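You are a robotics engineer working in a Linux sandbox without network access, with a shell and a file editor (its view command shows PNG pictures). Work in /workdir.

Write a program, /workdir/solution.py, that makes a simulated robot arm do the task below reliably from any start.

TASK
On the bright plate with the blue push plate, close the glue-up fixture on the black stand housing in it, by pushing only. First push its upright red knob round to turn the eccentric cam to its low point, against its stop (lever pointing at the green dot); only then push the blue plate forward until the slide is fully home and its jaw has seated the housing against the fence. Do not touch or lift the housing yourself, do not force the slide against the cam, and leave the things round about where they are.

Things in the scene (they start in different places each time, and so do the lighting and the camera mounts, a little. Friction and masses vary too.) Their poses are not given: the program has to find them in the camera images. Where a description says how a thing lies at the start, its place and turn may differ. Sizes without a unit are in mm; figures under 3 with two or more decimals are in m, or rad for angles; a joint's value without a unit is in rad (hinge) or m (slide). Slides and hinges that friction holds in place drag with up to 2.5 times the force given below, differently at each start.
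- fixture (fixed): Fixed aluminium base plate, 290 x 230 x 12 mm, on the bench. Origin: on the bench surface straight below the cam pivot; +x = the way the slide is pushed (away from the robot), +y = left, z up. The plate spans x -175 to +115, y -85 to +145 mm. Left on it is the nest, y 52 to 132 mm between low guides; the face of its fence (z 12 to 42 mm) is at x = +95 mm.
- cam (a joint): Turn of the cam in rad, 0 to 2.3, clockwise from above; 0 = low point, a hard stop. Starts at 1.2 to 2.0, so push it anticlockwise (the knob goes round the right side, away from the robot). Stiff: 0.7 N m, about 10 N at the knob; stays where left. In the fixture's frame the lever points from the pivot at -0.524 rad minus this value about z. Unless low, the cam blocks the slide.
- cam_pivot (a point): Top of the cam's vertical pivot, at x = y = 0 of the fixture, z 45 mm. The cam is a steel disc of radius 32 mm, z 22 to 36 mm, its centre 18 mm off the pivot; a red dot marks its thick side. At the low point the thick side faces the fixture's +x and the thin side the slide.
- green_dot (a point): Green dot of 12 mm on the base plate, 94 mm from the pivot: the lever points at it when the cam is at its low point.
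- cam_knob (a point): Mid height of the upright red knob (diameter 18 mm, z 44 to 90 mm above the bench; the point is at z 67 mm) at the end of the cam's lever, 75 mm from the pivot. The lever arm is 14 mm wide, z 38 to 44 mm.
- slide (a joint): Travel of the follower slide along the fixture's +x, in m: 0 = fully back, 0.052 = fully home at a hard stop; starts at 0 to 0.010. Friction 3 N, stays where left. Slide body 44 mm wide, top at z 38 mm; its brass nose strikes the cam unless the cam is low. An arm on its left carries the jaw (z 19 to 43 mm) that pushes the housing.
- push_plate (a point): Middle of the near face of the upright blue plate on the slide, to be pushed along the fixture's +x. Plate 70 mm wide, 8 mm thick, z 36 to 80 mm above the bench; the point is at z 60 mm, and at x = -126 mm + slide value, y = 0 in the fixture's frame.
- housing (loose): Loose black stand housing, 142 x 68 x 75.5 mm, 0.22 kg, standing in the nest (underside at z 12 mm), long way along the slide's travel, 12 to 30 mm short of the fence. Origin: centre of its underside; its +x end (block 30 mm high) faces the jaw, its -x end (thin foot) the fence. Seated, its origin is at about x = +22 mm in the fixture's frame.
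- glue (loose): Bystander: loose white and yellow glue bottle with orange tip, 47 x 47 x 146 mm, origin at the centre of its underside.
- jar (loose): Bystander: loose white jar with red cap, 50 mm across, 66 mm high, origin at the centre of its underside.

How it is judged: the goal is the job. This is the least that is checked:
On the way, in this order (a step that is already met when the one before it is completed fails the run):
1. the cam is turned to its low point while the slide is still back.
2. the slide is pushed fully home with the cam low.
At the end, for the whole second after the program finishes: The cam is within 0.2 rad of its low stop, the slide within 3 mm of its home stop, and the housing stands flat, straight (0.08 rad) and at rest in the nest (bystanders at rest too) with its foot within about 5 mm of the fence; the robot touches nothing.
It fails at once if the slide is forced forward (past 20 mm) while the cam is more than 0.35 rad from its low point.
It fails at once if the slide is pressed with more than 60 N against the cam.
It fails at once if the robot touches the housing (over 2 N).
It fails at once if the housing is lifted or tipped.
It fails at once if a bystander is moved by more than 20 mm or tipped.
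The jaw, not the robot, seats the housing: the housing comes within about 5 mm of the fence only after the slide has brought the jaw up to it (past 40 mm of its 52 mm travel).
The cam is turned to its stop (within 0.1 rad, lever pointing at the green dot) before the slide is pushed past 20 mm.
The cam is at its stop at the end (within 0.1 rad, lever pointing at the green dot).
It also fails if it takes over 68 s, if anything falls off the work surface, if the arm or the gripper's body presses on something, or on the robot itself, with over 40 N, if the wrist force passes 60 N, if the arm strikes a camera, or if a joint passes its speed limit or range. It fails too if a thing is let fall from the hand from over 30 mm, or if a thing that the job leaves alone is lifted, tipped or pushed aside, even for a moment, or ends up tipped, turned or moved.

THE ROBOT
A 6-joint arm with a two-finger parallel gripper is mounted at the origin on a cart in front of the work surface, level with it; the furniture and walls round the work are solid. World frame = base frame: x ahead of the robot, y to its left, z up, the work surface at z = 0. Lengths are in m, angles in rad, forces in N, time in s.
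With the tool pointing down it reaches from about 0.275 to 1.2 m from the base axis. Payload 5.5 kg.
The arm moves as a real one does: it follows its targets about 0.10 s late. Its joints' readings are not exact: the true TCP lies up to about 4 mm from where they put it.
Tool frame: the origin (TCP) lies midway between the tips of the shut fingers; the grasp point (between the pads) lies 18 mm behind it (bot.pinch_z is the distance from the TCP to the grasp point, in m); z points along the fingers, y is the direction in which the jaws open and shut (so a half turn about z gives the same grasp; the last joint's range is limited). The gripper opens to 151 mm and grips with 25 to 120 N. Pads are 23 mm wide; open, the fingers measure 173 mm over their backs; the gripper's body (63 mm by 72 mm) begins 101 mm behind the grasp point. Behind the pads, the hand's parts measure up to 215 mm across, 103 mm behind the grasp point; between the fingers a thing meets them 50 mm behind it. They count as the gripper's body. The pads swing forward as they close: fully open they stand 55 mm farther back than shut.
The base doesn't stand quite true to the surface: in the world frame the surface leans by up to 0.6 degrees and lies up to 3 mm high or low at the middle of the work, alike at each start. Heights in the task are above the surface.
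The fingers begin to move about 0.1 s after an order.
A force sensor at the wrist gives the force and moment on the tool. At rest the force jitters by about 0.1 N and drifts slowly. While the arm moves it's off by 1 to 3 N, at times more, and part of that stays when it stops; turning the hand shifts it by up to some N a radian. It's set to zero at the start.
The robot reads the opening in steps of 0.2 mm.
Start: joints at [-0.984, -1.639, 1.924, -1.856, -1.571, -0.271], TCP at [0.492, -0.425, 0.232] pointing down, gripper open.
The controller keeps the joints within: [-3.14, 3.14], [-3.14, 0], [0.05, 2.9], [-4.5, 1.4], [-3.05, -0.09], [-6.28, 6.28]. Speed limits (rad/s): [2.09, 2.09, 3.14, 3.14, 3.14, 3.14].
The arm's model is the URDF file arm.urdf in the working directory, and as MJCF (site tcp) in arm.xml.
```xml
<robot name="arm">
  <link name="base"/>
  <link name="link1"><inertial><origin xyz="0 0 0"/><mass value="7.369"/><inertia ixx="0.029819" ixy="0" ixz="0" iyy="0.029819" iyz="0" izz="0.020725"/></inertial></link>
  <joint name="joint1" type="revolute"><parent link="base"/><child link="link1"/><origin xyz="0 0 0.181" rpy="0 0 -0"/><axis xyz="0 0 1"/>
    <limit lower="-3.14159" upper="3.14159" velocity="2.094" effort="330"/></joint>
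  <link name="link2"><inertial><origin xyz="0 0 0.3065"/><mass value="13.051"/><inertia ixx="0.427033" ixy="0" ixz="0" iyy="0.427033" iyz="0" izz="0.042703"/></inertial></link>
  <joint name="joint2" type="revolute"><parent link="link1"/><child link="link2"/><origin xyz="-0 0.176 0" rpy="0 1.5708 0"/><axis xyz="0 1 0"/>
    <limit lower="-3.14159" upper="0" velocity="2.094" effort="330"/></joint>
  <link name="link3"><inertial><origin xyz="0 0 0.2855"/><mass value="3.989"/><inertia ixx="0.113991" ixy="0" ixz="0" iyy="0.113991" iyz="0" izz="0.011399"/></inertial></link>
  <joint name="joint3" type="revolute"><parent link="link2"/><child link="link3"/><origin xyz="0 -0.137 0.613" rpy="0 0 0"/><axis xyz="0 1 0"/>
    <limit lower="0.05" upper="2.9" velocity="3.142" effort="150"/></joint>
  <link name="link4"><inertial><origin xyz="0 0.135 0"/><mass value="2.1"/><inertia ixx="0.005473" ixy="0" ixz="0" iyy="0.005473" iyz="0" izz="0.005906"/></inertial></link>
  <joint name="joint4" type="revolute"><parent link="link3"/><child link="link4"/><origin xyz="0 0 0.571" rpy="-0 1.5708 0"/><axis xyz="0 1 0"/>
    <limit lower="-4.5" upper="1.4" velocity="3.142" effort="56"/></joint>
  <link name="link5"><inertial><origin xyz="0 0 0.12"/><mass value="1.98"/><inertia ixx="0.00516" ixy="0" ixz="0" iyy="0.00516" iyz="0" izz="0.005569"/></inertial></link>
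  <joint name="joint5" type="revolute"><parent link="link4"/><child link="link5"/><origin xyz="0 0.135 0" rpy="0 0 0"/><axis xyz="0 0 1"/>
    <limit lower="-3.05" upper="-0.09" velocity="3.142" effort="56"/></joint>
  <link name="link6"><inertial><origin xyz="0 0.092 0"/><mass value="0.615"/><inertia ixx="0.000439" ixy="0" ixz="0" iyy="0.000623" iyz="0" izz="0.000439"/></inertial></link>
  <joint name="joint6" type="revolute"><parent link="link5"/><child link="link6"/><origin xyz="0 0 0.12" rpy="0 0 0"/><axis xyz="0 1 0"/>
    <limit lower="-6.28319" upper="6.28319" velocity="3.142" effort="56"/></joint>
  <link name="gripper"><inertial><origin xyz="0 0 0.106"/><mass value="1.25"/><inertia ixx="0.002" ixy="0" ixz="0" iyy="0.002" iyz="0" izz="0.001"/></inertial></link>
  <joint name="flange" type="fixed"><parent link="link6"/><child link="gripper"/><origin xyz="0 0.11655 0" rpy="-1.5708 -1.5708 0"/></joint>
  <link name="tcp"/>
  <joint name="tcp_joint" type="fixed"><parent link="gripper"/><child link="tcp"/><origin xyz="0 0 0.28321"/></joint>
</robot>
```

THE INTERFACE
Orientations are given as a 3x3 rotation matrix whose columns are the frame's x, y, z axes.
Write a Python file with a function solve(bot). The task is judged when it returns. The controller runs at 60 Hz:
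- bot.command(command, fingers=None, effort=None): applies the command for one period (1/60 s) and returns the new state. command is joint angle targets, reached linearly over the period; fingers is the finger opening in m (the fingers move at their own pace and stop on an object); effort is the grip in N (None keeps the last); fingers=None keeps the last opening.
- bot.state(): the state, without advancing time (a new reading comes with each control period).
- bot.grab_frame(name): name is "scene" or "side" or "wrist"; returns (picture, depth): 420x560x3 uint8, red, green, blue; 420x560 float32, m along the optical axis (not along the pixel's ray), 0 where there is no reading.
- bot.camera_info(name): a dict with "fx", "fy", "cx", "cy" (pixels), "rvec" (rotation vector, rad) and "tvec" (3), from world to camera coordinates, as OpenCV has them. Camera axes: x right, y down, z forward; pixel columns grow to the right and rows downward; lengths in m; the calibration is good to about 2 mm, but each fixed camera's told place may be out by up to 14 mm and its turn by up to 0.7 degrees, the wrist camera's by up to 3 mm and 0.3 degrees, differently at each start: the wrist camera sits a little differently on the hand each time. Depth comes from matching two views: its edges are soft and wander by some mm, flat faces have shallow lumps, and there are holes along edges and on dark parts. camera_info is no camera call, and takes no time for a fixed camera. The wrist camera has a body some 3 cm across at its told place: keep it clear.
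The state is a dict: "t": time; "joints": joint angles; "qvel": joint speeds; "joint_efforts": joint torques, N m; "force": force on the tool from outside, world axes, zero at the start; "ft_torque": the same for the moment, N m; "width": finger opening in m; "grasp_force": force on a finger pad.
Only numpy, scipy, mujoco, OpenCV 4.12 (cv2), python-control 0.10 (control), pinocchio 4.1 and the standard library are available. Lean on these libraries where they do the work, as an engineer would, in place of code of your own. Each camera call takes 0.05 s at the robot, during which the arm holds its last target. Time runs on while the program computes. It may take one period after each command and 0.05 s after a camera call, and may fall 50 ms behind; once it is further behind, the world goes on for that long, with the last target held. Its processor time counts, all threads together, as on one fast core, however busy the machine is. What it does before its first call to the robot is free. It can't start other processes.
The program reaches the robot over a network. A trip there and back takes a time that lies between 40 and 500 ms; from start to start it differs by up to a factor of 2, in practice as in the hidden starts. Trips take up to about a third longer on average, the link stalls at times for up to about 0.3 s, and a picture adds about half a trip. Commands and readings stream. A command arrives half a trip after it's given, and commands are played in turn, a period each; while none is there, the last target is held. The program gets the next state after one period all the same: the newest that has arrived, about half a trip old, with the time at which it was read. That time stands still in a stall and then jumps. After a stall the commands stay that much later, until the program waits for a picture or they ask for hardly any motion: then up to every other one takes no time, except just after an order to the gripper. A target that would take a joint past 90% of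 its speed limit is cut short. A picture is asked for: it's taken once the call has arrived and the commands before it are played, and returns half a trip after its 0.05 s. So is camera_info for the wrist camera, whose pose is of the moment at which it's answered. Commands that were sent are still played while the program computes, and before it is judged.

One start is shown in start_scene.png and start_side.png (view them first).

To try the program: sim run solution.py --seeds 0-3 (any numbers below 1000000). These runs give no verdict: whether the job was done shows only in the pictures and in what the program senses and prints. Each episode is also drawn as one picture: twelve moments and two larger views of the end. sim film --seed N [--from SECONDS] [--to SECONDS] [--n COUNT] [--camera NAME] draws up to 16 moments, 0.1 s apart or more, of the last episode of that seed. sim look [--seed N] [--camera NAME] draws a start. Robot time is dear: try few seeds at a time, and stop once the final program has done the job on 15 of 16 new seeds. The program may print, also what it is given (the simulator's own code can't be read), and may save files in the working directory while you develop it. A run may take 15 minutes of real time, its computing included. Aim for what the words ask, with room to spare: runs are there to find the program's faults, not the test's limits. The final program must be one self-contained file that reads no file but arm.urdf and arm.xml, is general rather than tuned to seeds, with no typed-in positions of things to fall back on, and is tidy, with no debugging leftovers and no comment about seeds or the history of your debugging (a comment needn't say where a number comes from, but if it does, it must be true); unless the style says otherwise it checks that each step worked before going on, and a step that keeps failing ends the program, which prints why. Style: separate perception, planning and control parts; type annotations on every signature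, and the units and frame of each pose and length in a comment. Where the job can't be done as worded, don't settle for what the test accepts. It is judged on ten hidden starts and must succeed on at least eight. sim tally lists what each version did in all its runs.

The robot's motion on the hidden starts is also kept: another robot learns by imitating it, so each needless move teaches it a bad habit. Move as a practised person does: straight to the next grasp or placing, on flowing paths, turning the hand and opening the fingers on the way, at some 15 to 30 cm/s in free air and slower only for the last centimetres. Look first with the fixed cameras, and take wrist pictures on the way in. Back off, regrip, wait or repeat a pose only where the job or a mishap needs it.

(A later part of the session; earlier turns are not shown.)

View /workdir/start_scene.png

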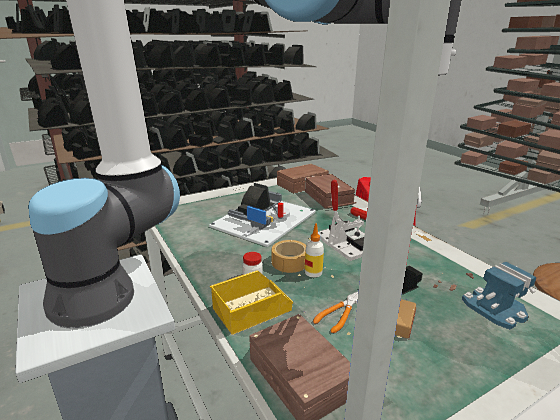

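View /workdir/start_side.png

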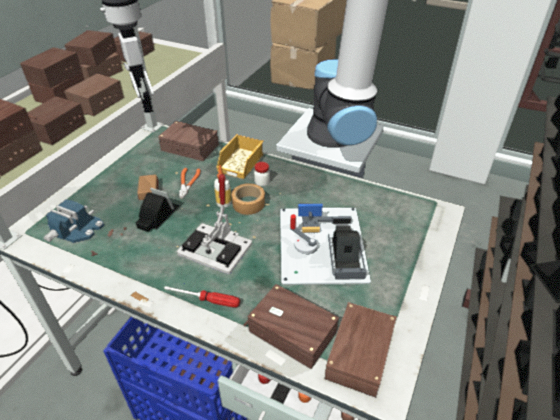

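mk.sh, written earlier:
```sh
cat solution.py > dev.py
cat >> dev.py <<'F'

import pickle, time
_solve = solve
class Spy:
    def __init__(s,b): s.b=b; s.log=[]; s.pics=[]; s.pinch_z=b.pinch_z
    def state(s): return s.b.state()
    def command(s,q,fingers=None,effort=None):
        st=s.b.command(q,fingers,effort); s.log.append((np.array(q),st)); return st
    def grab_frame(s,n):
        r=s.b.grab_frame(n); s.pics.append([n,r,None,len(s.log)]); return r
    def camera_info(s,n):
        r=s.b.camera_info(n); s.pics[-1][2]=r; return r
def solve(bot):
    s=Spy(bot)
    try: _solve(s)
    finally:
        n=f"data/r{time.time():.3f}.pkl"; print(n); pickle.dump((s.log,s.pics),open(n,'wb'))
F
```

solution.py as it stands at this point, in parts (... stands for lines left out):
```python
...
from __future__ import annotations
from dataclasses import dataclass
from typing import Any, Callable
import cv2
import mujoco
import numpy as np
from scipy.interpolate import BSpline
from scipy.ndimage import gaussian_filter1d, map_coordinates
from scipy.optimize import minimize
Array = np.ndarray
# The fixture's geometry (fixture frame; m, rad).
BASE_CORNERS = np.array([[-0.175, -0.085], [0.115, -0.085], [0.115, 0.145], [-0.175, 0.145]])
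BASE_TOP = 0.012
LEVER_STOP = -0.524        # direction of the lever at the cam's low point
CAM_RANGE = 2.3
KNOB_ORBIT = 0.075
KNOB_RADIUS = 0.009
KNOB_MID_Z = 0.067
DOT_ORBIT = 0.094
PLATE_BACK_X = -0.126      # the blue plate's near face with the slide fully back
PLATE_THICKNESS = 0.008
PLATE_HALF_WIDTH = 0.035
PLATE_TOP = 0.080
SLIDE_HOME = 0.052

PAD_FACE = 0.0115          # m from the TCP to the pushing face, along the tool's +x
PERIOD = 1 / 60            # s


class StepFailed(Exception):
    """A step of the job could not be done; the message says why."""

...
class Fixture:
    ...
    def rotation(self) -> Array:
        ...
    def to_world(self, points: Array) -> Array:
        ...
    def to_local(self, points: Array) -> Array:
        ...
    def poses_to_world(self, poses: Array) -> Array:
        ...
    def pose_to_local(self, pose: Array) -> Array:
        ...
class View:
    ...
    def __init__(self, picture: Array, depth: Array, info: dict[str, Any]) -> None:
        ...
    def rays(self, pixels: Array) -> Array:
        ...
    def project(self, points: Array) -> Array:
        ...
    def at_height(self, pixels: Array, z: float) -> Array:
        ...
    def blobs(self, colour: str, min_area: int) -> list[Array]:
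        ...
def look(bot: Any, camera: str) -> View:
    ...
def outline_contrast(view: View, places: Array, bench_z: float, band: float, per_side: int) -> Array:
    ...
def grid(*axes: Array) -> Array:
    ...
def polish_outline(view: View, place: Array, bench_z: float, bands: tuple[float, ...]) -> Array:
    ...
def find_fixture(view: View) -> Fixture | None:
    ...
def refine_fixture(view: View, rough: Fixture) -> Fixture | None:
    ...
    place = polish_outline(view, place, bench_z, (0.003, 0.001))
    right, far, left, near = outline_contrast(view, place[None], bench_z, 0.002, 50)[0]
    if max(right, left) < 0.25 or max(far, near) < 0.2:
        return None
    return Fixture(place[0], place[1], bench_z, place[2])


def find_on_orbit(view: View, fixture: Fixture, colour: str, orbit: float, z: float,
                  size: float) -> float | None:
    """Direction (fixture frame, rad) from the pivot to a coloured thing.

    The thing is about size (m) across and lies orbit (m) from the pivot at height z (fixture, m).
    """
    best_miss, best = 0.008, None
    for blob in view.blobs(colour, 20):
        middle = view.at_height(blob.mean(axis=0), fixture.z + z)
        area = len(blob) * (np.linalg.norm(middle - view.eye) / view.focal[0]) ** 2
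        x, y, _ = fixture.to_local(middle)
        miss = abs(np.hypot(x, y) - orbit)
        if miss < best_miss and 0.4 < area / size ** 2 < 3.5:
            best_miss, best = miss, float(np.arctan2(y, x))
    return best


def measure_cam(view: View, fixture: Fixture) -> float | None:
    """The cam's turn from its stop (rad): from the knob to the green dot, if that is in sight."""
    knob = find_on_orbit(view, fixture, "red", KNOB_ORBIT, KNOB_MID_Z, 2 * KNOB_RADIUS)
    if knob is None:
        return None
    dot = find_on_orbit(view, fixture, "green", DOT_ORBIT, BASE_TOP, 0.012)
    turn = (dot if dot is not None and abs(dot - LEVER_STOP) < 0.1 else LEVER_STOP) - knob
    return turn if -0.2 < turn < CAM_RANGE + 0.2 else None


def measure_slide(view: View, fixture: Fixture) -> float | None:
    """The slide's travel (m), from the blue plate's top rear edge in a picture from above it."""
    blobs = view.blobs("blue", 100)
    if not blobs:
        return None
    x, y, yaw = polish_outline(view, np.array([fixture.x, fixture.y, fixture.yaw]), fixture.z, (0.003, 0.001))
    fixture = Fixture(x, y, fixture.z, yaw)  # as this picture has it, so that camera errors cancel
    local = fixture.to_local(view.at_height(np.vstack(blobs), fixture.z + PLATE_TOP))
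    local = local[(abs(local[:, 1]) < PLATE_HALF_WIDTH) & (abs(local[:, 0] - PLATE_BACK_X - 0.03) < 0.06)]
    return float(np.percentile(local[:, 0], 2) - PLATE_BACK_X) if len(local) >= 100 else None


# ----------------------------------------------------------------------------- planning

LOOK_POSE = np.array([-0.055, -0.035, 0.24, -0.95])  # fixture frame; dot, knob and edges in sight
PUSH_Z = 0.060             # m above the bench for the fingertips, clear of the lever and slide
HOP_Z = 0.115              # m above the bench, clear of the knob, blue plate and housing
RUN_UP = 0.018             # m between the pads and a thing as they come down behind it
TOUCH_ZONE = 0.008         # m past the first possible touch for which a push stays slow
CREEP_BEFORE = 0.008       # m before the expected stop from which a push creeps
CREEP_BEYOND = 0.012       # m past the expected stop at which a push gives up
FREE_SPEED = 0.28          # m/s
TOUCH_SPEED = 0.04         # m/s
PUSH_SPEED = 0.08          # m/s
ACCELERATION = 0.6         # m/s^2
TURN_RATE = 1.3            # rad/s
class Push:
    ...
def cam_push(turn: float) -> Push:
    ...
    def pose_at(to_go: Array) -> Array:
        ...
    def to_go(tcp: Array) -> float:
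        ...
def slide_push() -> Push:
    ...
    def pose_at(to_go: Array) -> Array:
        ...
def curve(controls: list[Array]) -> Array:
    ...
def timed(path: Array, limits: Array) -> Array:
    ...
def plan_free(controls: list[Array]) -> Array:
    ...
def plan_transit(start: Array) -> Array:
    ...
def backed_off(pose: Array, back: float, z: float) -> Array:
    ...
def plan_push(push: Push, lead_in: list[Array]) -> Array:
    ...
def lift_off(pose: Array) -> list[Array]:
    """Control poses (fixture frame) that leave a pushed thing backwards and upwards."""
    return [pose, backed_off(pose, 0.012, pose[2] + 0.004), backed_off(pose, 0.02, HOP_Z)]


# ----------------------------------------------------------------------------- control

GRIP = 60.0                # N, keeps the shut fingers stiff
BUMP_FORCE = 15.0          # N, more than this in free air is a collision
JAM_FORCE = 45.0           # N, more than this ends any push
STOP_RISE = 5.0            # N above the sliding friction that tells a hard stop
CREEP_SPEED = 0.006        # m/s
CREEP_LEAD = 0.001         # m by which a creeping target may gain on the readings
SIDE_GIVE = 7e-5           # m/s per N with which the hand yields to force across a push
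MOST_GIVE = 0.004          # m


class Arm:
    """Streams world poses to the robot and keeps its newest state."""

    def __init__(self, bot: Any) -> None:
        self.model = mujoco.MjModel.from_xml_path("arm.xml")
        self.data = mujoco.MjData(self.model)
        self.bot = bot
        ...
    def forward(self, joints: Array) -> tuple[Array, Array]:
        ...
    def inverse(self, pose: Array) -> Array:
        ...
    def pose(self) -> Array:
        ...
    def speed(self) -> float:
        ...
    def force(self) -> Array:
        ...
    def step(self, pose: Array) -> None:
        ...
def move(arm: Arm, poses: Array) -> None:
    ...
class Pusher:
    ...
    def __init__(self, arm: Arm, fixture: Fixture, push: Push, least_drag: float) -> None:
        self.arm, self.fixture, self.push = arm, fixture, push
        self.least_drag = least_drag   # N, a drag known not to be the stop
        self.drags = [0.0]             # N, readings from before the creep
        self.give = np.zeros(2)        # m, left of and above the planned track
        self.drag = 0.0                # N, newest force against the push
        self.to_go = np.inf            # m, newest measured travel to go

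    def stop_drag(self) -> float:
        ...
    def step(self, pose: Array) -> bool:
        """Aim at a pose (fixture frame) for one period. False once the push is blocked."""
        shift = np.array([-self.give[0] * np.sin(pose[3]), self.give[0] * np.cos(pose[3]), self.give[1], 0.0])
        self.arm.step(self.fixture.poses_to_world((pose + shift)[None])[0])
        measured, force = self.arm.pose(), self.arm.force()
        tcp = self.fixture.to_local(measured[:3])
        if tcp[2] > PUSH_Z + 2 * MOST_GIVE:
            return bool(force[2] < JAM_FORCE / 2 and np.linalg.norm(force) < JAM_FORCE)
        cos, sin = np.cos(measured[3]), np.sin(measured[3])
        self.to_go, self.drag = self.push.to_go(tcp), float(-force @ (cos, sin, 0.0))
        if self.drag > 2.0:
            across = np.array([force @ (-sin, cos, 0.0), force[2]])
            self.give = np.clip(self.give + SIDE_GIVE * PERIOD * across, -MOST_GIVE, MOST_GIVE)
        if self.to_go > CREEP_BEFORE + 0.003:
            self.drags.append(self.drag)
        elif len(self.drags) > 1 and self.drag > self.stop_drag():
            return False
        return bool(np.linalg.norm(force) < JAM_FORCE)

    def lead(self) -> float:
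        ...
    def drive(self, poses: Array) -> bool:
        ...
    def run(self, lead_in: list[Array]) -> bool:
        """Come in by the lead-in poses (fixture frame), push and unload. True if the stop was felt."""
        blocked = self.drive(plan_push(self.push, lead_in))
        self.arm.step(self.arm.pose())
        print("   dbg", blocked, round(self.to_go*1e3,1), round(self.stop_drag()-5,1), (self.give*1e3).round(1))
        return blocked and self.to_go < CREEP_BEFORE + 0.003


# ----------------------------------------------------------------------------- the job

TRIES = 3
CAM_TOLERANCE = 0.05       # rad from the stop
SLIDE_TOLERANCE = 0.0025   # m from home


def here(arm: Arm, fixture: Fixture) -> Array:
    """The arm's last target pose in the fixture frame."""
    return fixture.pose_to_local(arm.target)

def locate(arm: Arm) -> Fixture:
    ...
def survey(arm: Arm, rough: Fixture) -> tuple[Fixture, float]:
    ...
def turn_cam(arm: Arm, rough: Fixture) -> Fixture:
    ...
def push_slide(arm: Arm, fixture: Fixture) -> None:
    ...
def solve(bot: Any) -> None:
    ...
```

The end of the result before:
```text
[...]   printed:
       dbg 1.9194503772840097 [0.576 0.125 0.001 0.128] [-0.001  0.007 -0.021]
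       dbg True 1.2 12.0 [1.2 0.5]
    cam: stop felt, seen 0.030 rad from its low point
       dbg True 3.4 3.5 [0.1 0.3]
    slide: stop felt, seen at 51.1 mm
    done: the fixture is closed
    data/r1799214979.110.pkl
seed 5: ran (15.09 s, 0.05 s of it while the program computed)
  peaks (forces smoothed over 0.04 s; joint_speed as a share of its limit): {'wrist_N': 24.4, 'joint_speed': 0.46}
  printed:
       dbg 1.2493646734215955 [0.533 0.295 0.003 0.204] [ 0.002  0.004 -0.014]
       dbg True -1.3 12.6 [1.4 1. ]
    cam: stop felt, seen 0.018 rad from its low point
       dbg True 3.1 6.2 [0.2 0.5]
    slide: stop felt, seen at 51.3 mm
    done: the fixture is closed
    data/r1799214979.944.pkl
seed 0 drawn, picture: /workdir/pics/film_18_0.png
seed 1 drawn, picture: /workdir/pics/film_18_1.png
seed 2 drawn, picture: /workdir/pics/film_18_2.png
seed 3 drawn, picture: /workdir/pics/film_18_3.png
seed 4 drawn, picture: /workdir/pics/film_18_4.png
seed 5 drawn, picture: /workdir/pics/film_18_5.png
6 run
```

```bash
cd /workdir; cat > p2.py <<'E'
from solution import *
import pickle,sys
class B:
    def state(s):return {'joints':np.zeros(6)}
a=Arm(B());ims=[]
for f in sys.argv[1:]:
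    log,pics=pickle.load(open(f,'rb'))
    r=find_fixture(View(*pics[0][1],pics[0][2]));v1=View(*pics[1][1],pics[1][2]);F=refine_fixture(v1,r)
    v=View(*pics[2][1],pics[2][2]);x,y,yaw=polish_outline(v,np.array([F.x,F.y,F.yaw]),F.z,(.003,.001));G=Fixture(x,y,F.z,yaw)
    print(f,np.round([x-F.x,y-F.y,yaw-F.yaw],4),measure_cam(v,F),measure_cam(v,G),find_on_orbit(v,G,'green',.094,.012,.012),find_on_orbit(v,G,'red',.075,.067,.018),find_on_orbit(v1,F,'green',.094,.012,.012))
    im=cv2.resize(pics[2][1][0],None,fx=3,fy=3,interpolation=cv2.INTER_CUBIC)
    e=np.exp(1j*LEVER_STOP)
    for c,rad,z in((.075*e,.009,.09),(.075*e,.009,.044),(.094*e,.006,.012),(0,.007,.045)):
        w=c+rad*np.exp(1j*np.linspace(0,6.3,30));uv=v.project(G.to_world(np.c_[w.real,w.imag,0*w.real+z]))
        cv2.polylines(im,[((uv+.5)*3-.5).round().astype('i4')],1,(255,255,0))
    im=im[360:720,450:1150].copy()
    for b in v.blobs('red',100):
        m=np.zeros((420,560),'u1');m[b[:,1],b[:,0]]=255;m=cv2.resize(m,None,fx=3,fy=3,interpolation=0)[360:720,450:1150]
        cv2.drawContours(im,cv2.findContours(m,0,1)[0],-1,(0,255,255))
    ims.append(im)
    for k,push in((2,cam_push(1)),):
        n=pics[k][3]
        print('  ',[ (round(1e3*push.to_go(F.to_local(a.forward(s['joints'])[0])),2),round(float(-(a.forward(s['joints'])[1].T@s['force'])[0]),1)) for q,s in log[n-22:n+8:3]])
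cv2.imwrite('a.png',np.vstack([np.hstack(ims[i:i+2]) for i in range(0,len(ims),2)])[...,::-1])
E
python p2.py data/r*
```

View /workdir/a.png

View /workdir/pics/film_18_0.png

```text
data/r1799214958.789.pkl [ 0.0063  0.0014 -0.0089] 0.03993632417344872 None None None -0.5169549147110172
   [(5.31, 11.9), (5.0, 12.1), (4.7, 12.2), (4.42, 12.0), (4.13, 12.0), (3.81, 12.2), (3.68, 15.4), (3.59, 18.1), (4.15, 5.2), (4.18, 5.1)]
data/r1799214958.939.pkl [-0.0016 -0.0029 -0.0054] 0.03950872351426238 0.03079088587959178 -0.5291351006499341 -0.5599259865295259 -0.5202590255284193
   [(4.09, 13.3), (3.79, 13.3), (3.51, 13.1), (3.2, 13.4), (2.9, 13.7), (2.6, 13.6), (2.43, 16.8), (2.32, 19.2), (2.88, 6.8), (2.89, 6.6)]
data/r1799214959.390.pkl [-0.0028  0.0004 -0.0096] 0.026219507891226068 0.024786173777003873 -0.5320417651814271 -0.556827938958431 -0.518708225009996
   [(2.59, 13.1), (2.32, 12.7), (2.03, 12.7), (1.73, 13.0), (1.43, 13.0), (1.14, 12.9), (0.98, 16.4), (0.87, 18.6), (1.41, 5.9), (1.42, 5.9)]
data/r1799214961.162.pkl [ 0.0003 -0.0018 -0.0076] 0.03545076775603373 0.03192415526951431 -0.5342719490758203 -0.5661961043453346 -0.5183237568927676
   [(1.75, 12.8), (1.44, 12.6), (1.16, 12.8), (0.87, 12.8), (0.56, 12.8), (0.31, 13.3), (0.13, 17.0), (0.0, 19.2), (0.58, 6.1), (0.57, 5.8)]
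data/r1799214979.110.pkl [-0.0026  0.0009 -0.0126] 0.02981179137417911 0.02818693606867817 -0.5301121487536222 -0.5582990848223004 -0.5214592072467018
   [(2.88, 11.7), (2.59, 11.9), (2.3, 12.1), (2.02, 12.1), (1.68, 12.3), (1.4, 11.9), (1.25, 15.6), (1.15, 17.9), (1.72, 5.4), (1.71, 5.2)]
data/r1799214979.944.pkl [-0.0016  0.0051 -0.0092] 0.018274541700967928 0.029132528903392352 -0.531271161368339 -0.5604036902717313 -0.5180169128971113
   [(0.56, 13.6), (0.29, 13.7), (-0.05, 13.9), (-0.34, 13.4), (-0.64, 13.9), (-0.94, 13.6), (-1.21, 15.7), (-1.32, 18.3), (-0.81, 6.0), (-0.8, 5.9)]
```

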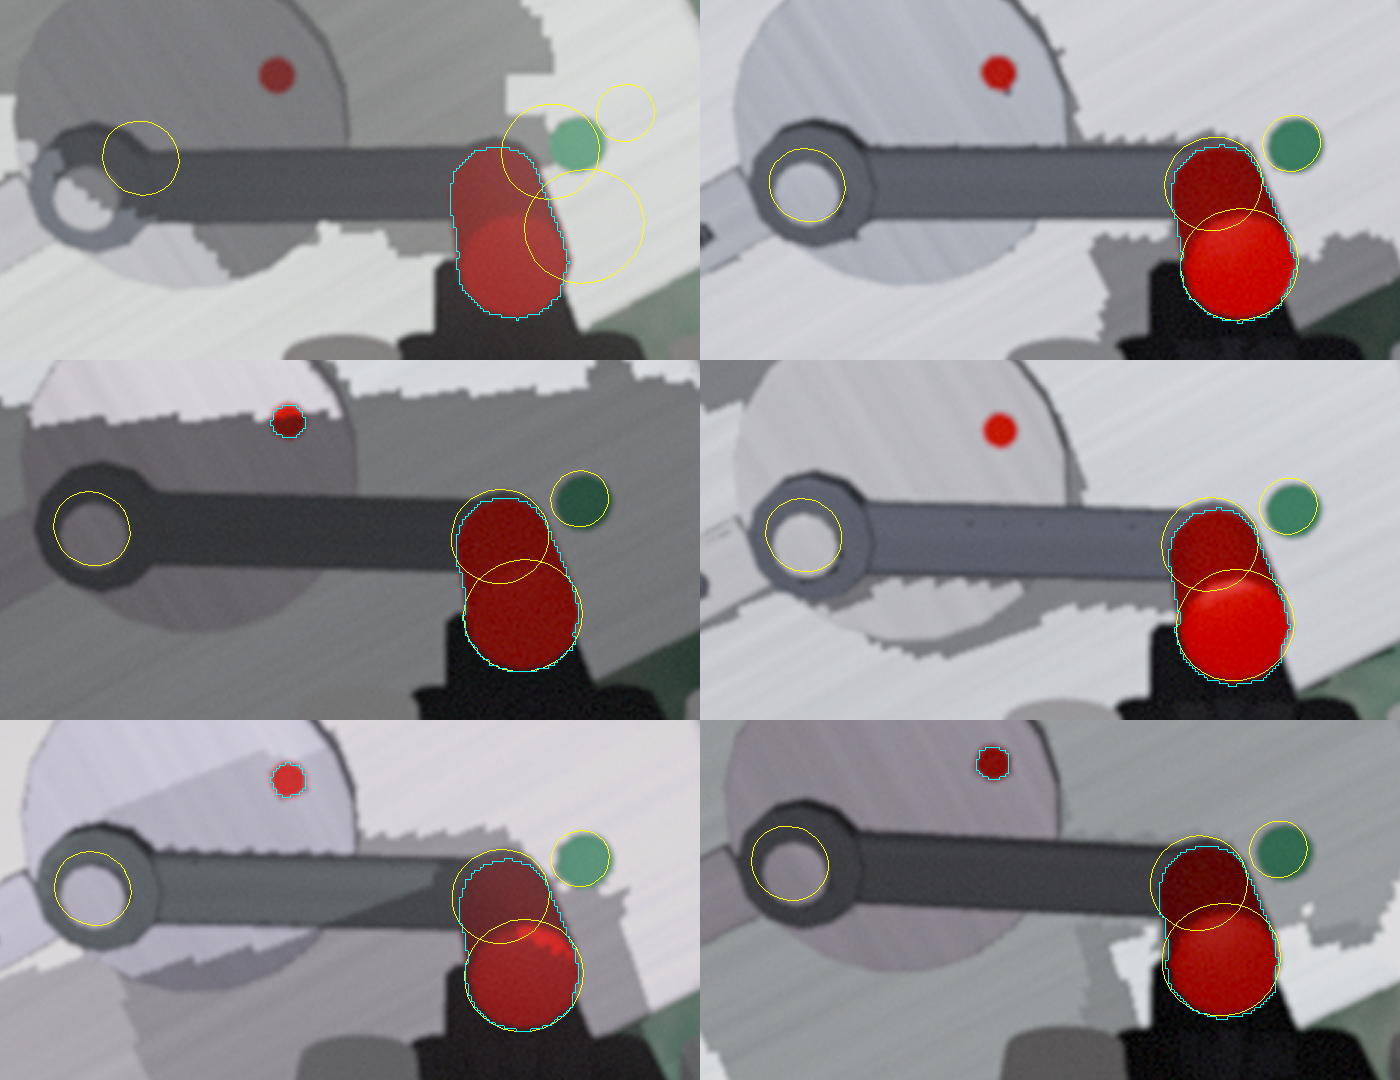

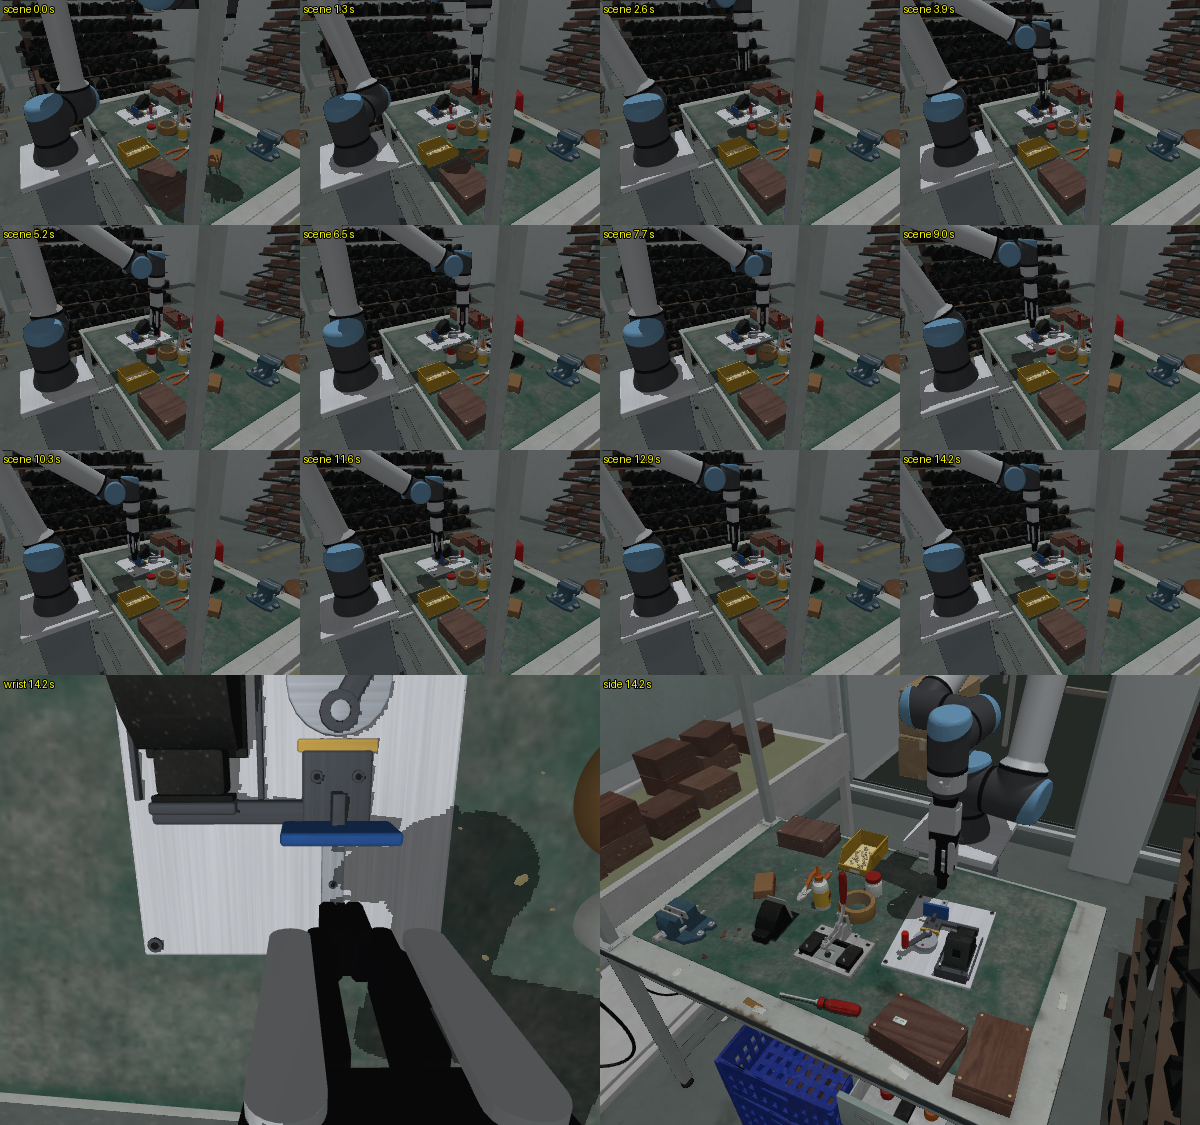

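```bash
cd /workdir; python - <<'E'
s=open('solution.py').read()
def rep(a,b):
    global s
    assert s.count(a)==1,a
    s=s.replace(a,b)
i=s.index("def find_on_orbit");j=s.index("def measure_cam")
s=s[:i]+'''def find_on_orbit(view: View, fixture: Fixture, colour: str, orbit: float, top: float,
                  radius: float) -> float | None:
    """Direction (fixture frame, rad) from the pivot to a coloured disc or upright cylinder.

    It has this radius (m), lies orbit (m) from the pivot, and its top is at z = top (fixture, m).
    """
    best_miss, best = 0.009, None
    for blob in view.blobs(colour, 20):
        # Laid out at the level of its top, a cylinder's side trails towards the camera.
        spots = view.at_height(blob, fixture.z + top)
        middle = spots.mean(axis=0)
        away = (middle - view.eye) * (1.0, 1.0, 0.0)
        away /= np.linalg.norm(away) + 1e-9
        x, y, _ = fixture.to_local(middle + away * (((spots - middle) @ away).max() - radius))
        area = len(blob) * (np.linalg.norm(middle - view.eye) / view.focal[0]) ** 2
        miss = abs(np.hypot(x, y) - orbit)
        if miss < best_miss and 0.5 < area / (np.pi * radius ** 2) < 4.0:
            best_miss, best = miss, float(np.arctan2(y, x))
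    return best


'''+s[j:]
rep("KNOB_MID_Z = 0.067","KNOB_TOP = 0.090")
rep("KNOB_MID_Z, 2 * KNOB_RADIUS","KNOB_TOP, KNOB_RADIUS")
rep("BASE_TOP, 0.012)","BASE_TOP, DOT_RADIUS)")
rep("DOT_ORBIT = 0.094\n","DOT_ORBIT = 0.094\nDOT_RADIUS = 0.006\n")
rep("PAD_FACE = 0.0115          # m from the TCP to the pushing face, along the tool's +x","PAD_FACE = 0.013           # m ahead of the TCP, along the tool's +x, at which the pads push")
rep("""    x, y, yaw = polish_outline(view, np.array([fixture.x, fixture.y, fixture.yaw]), fixture.z, (0.003, 0.001))
""","""    place = np.array([fixture.x, fixture.y, fixture.yaw])
    x, y, yaw = polish_outline(view, place, fixture.z, (0.006, 0.003, 0.001))
""")
rep('''        if tcp[2] > PUSH_Z + 2 * MOST_GIVE:
            return bool(force[2] < JAM_FORCE / 2 and np.linalg.norm(force) < JAM_FORCE)
        cos, sin = np.cos(measured[3]), np.sin(measured[3])
        self.to_go, self.drag = self.push.to_go(tcp), float(-force @ (cos, sin, 0.0))
        if self.drag > 2.0:
''','''        to_go = self.push.to_go(tcp)
        if np.linalg.norm(tcp - self.push.pose_at(np.array([to_go]))[0, :3]) > ON_TRACK:
            return bool(np.linalg.norm(force) < self.bump_force)
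        cos, sin = np.cos(measured[3]), np.sin(measured[3])
        self.to_go, drag = to_go, float(-force @ (cos, sin, 0.0))
        if drag > TOUCH_FORCE:
''')
rep('''        if self.to_go > CREEP_BEFORE + 0.003:
            self.drags.append(self.drag)
        elif len(self.drags) > 1 and self.drag > self.stop_drag():
''','''        if to_go > STOP_WINDOW:
            self.drags.append(drag)
        elif drag > self.stop_drag():
''')
rep("self.to_go < CREEP_BEFORE + 0.003","self.to_go <= STOP_WINDOW")
rep("        self.drag = 0.0                # N, newest force against the push\n","")
rep("        self.drags = [0.0]  ","        self.bump_force = float(np.linalg.norm(arm.force())) + BUMP_FORCE  # N\n        self.drags = [0.0]  ")
rep("BUMP_FORCE = 15.0          # N, more than this in free air is a collision\n","TOUCH_FORCE = 2.0          # N against the push that tells contact\nBUMP_FORCE = 15.0          # N, a greater rise in free air is a collision\n")
rep("MOST_GIVE = 0.004          # m\n","MOST_GIVE = 0.004          # m\nON_TRACK = 0.012           # m from a push's track within which contact is expected\nSTOP_WINDOW = 0.011        # m before the expected stop from which a block counts as the stop\n")
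open('solution.py','w').write(s)
E
cat > p3.py <<'E'
from solution import *
import pickle,sys
np.set_printoptions(linewidth=200,suppress=True)
for f in sys.argv[1:]:
    log,pics=pickle.load(open(f,'rb'))
    r=find_fixture(View(*pics[0][1],pics[0][2]));v1=View(*pics[1][1],pics[1][2]);F=refine_fixture(v1,r)
    v=View(*pics[2][1],pics[2][2]);v3=View(*pics[3][1],pics[3][2])
    print(measure_cam(v1,F),measure_cam(v,F),find_on_orbit(v,F,'green',.094,.012,.006),measure_slide(v3,F))
    P=F.to_local(v3.points[v3.has_depth])*1e3
    print([ (x,int(np.percentile(P[(abs(P[:,0]-x)<1.5)&(abs(P[:,1])<6),2],90))) for x in range(-72,-14,4) if ((abs(P[:,0]-x)<1.5)&(abs(P[:,1])<6)).any()])
E
python p3.py data/r*
```

```text
1.621438602717593 0.008971034735709593 -0.579621497414532 0.05142097361823007
[(-72, 80), (-68, 57), (-64, 57), (-60, 57), (-56, 57), (-52, 55), (-48, 39), (-44, 39), (-40, 39), (-36, 39), (-32, 39), (-28, 39), (-24, 38), (-20, 34), (-16, 45)]
1.6155162936479046 0.014990717168574363 -0.5628372288864082 0.05117520130665526
[(-72, 80), (-68, 60), (-64, 56), (-60, 56), (-56, 56), (-52, 56), (-48, 39), (-44, 39), (-40, 39), (-36, 39), (-32, 39), (-28, 39), (-24, 38), (-20, 38), (-16, 39)]
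1.7678679490610714 -0.002484115081088034 -0.5385837908561214 0.05101803255655503
[(-72, 81), (-68, 74), (-64, 56), (-60, 56), (-56, 57), (-52, 56), (-48, 39), (-44, 39), (-40, 39), (-36, 39), (-32, 39), (-28, 39), (-24, 38), (-20, 38), (-16, 37)]
1.398849074571404 0.010347749805950435 -0.551919872139372 0.050682723844824806
[(-72, 81), (-68, 79), (-64, 57), (-60, 56), (-56, 56), (-52, 56), (-48, 50), (-44, 39), (-40, 39), (-36, 39), (-32, 39), (-28, 39), (-24, 39), (-20, 38), (-16, 38)]
1.879254246884514 -0.0024582311801811807 -0.5385461040241484 0.0511259175554236
[(-72, 81), (-68, 76), (-64, 56), (-60, 56), (-56, 57), (-52, 57), (-48, 41), (-44, 39), (-40, 39), (-36, 39), (-32, 39), (-28, 39), (-24, 38), (-20, 38), (-16, 37)]
1.2117265827482362 -0.010883276719535984 -0.48855078789519646 0.049950337244077075
[(-72, 81), (-68, 80), (-64, 57), (-60, 56), (-56, 56), (-52, 56), (-48, 55), (-44, 39), (-40, 39), (-36, 39), (-32, 38), (-28, 39), (-24, 39), (-20, 38), (-16, 34)]
```

```bash
cd /workdir; python - <<'E'
s=open('solution.py').read()
def rep(a,b):
    global s
    assert s.count(a)==1,a
    s=s.replace(a,b)
rep("PUSH_Z = 0.060 ","PUSH_Z = 0.064 ")
rep("SLIDE_TOLERANCE = 0.0025   # m from home","SLIDE_TOLERANCE = 0.0035   # m from home as seen, the picture's error included")
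rep('''                  radius: float) -> float | None:''','''                  radius: float, span: tuple[float, float]) -> float | None:''')
rep('''    It has this radius (m), lies orbit (m) from the pivot, and its top is at z = top (fixture, m).
''','''    It has this radius (m), lies orbit (m) from the pivot in a direction within span (rad), and
    its top is at z = top (fixture frame, m).
''')
rep("best_miss, best = 0.009, None","best_miss, best = 0.012, None")
rep('''        miss = abs(np.hypot(x, y) - orbit)
        if miss < best_miss and 0.5 < area / (np.pi * radius ** 2) < 4.0:
            best_miss, best = miss, float(np.arctan2(y, x))
''','''        miss, direction = abs(np.hypot(x, y) - orbit), float(np.arctan2(y, x))
        if miss < best_miss and span[0] < direction < span[1] and 0.5 < area / (np.pi * radius ** 2) < 4.0:
            best_miss, best = miss, direction
''')
i=s.index('    knob = find_on_orbit');j=s.index("def measure_slide")
s=s[:i]+'''    knob = find_on_orbit(view, fixture, "red", KNOB_ORBIT, KNOB_TOP, KNOB_RADIUS,
                         (LEVER_STOP - CAM_RANGE - 0.15, LEVER_STOP + 0.15))
    if knob is None:
        return None
    dot = find_on_orbit(view, fixture, "green", DOT_ORBIT, BASE_TOP, DOT_RADIUS,
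                        (LEVER_STOP - 0.15, LEVER_STOP + 0.15))
    return (LEVER_STOP if dot is None else dot) - knob


'''+s[j:]
open('solution.py','w').write(s)
E
sh mk.sh; cp dev.py fault.py; cat >> fault.py <<'E'
_n=[0]
_run=Pusher.run;_sd=Pusher.stop_drag
def run(self,l):
    _n[0]+=1; return _run(self,l)
def sd(self):
    return _sd(self)-(STOP_RISE+2 if _n[0] in (1,3) and self.to_go<0.009 and self.arm.speed()>0.003 else 0)
Pusher.run=run;Pusher.stop_drag=sd
_ps=push_slide
def push_slide(arm,F):
    _ps(arm,F)
    h=here(arm,F)
    move(arm,F.poses_to_world(plan_free([h,h+[0,0,.1,0],np.array([.02,.07,.2,0])])))
    look(arm.bot,'wrist')
E
rm data/r*; sim run fault.py --seeds 10-11
python - <<'E'
import pickle,glob,cv2,numpy as np
cv2.imwrite('a.png',np.hstack([cv2.resize(pickle.load(open(f,'rb'))[1][-1][1][0][:280,100:460],None,fx=2.5,fy=2.5) for f in sorted(glob.glob('data/r*'))])[...,::-1])
E
```

View /workdir/a.png

```text
seed 10: ran (29.47 s, 0.05 s of it while the program computed)
  peaks (forces smoothed over 0.04 s; joint_speed as a share of its limit): {'wrist_N': 19.02, 'joint_speed': 0.44}
  printed:
       dbg 1.5236606185537538 [0.554 0.202 0.003 0.148] [ 0.002 -0.01  -0.016]
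       dbg True 8.9 5.8 [0.9 0.8]
    cam: stop felt, seen 0.084 rad from its low point
       dbg 0.07018191804165841 [0.554 0.2   0.004 0.137] [ 0.001 -0.012 -0.028]
       dbg True -0.6 10.8 [0.2 0.5]
    cam: stop felt, seen 0.010 rad from its low point
       dbg True 8.9 -2.9 [0.1 0.1]
    slide: stop felt, seen at 43.3 mm
       dbg True 2.1 2.1 [-0.   0.3]
    slide: stop felt, seen at 50.8 mm
    done: the fixture is closed
    data/r1799215169.702.pkl
seed 11: ran (27.57 s)
  peaks (forces smoothed over 0.04 s; joint_speed as a share of its limit): {'wrist_N': 16.43, 'joint_speed': 0.48}
  printed:
       dbg 1.2060713361208975 [0.485 0.287 0.003 0.147] [-0.019  0.01  -0.017]
       dbg True 8.9 4.8 [-0.2  0.5]
    cam: stop felt, seen 0.138 rad from its low point
       dbg 0.14217339869796541 [0.485 0.285 0.004 0.136] [-0.02   0.008 -0.028]
       dbg True -4.2 9.8 [-0.1  0.6]
    cam: stop felt, seen 0.005 rad from its low point
       dbg True 8.8 -3.6 [0.1 0.1]
    slide: stop felt, seen at 29.0 mm
       dbg True -2.3 1.4 [0.1 0.3]
    slide: stop felt, seen at 51.4 mm
    done: the fixture is closed
    data/r1799215165.691.pkl
seed 10 drawn, picture: /workdir/pics/film_20_10.png
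seed 11 drawn, picture: /workdir/pics/film_20_11.png
2 run
```

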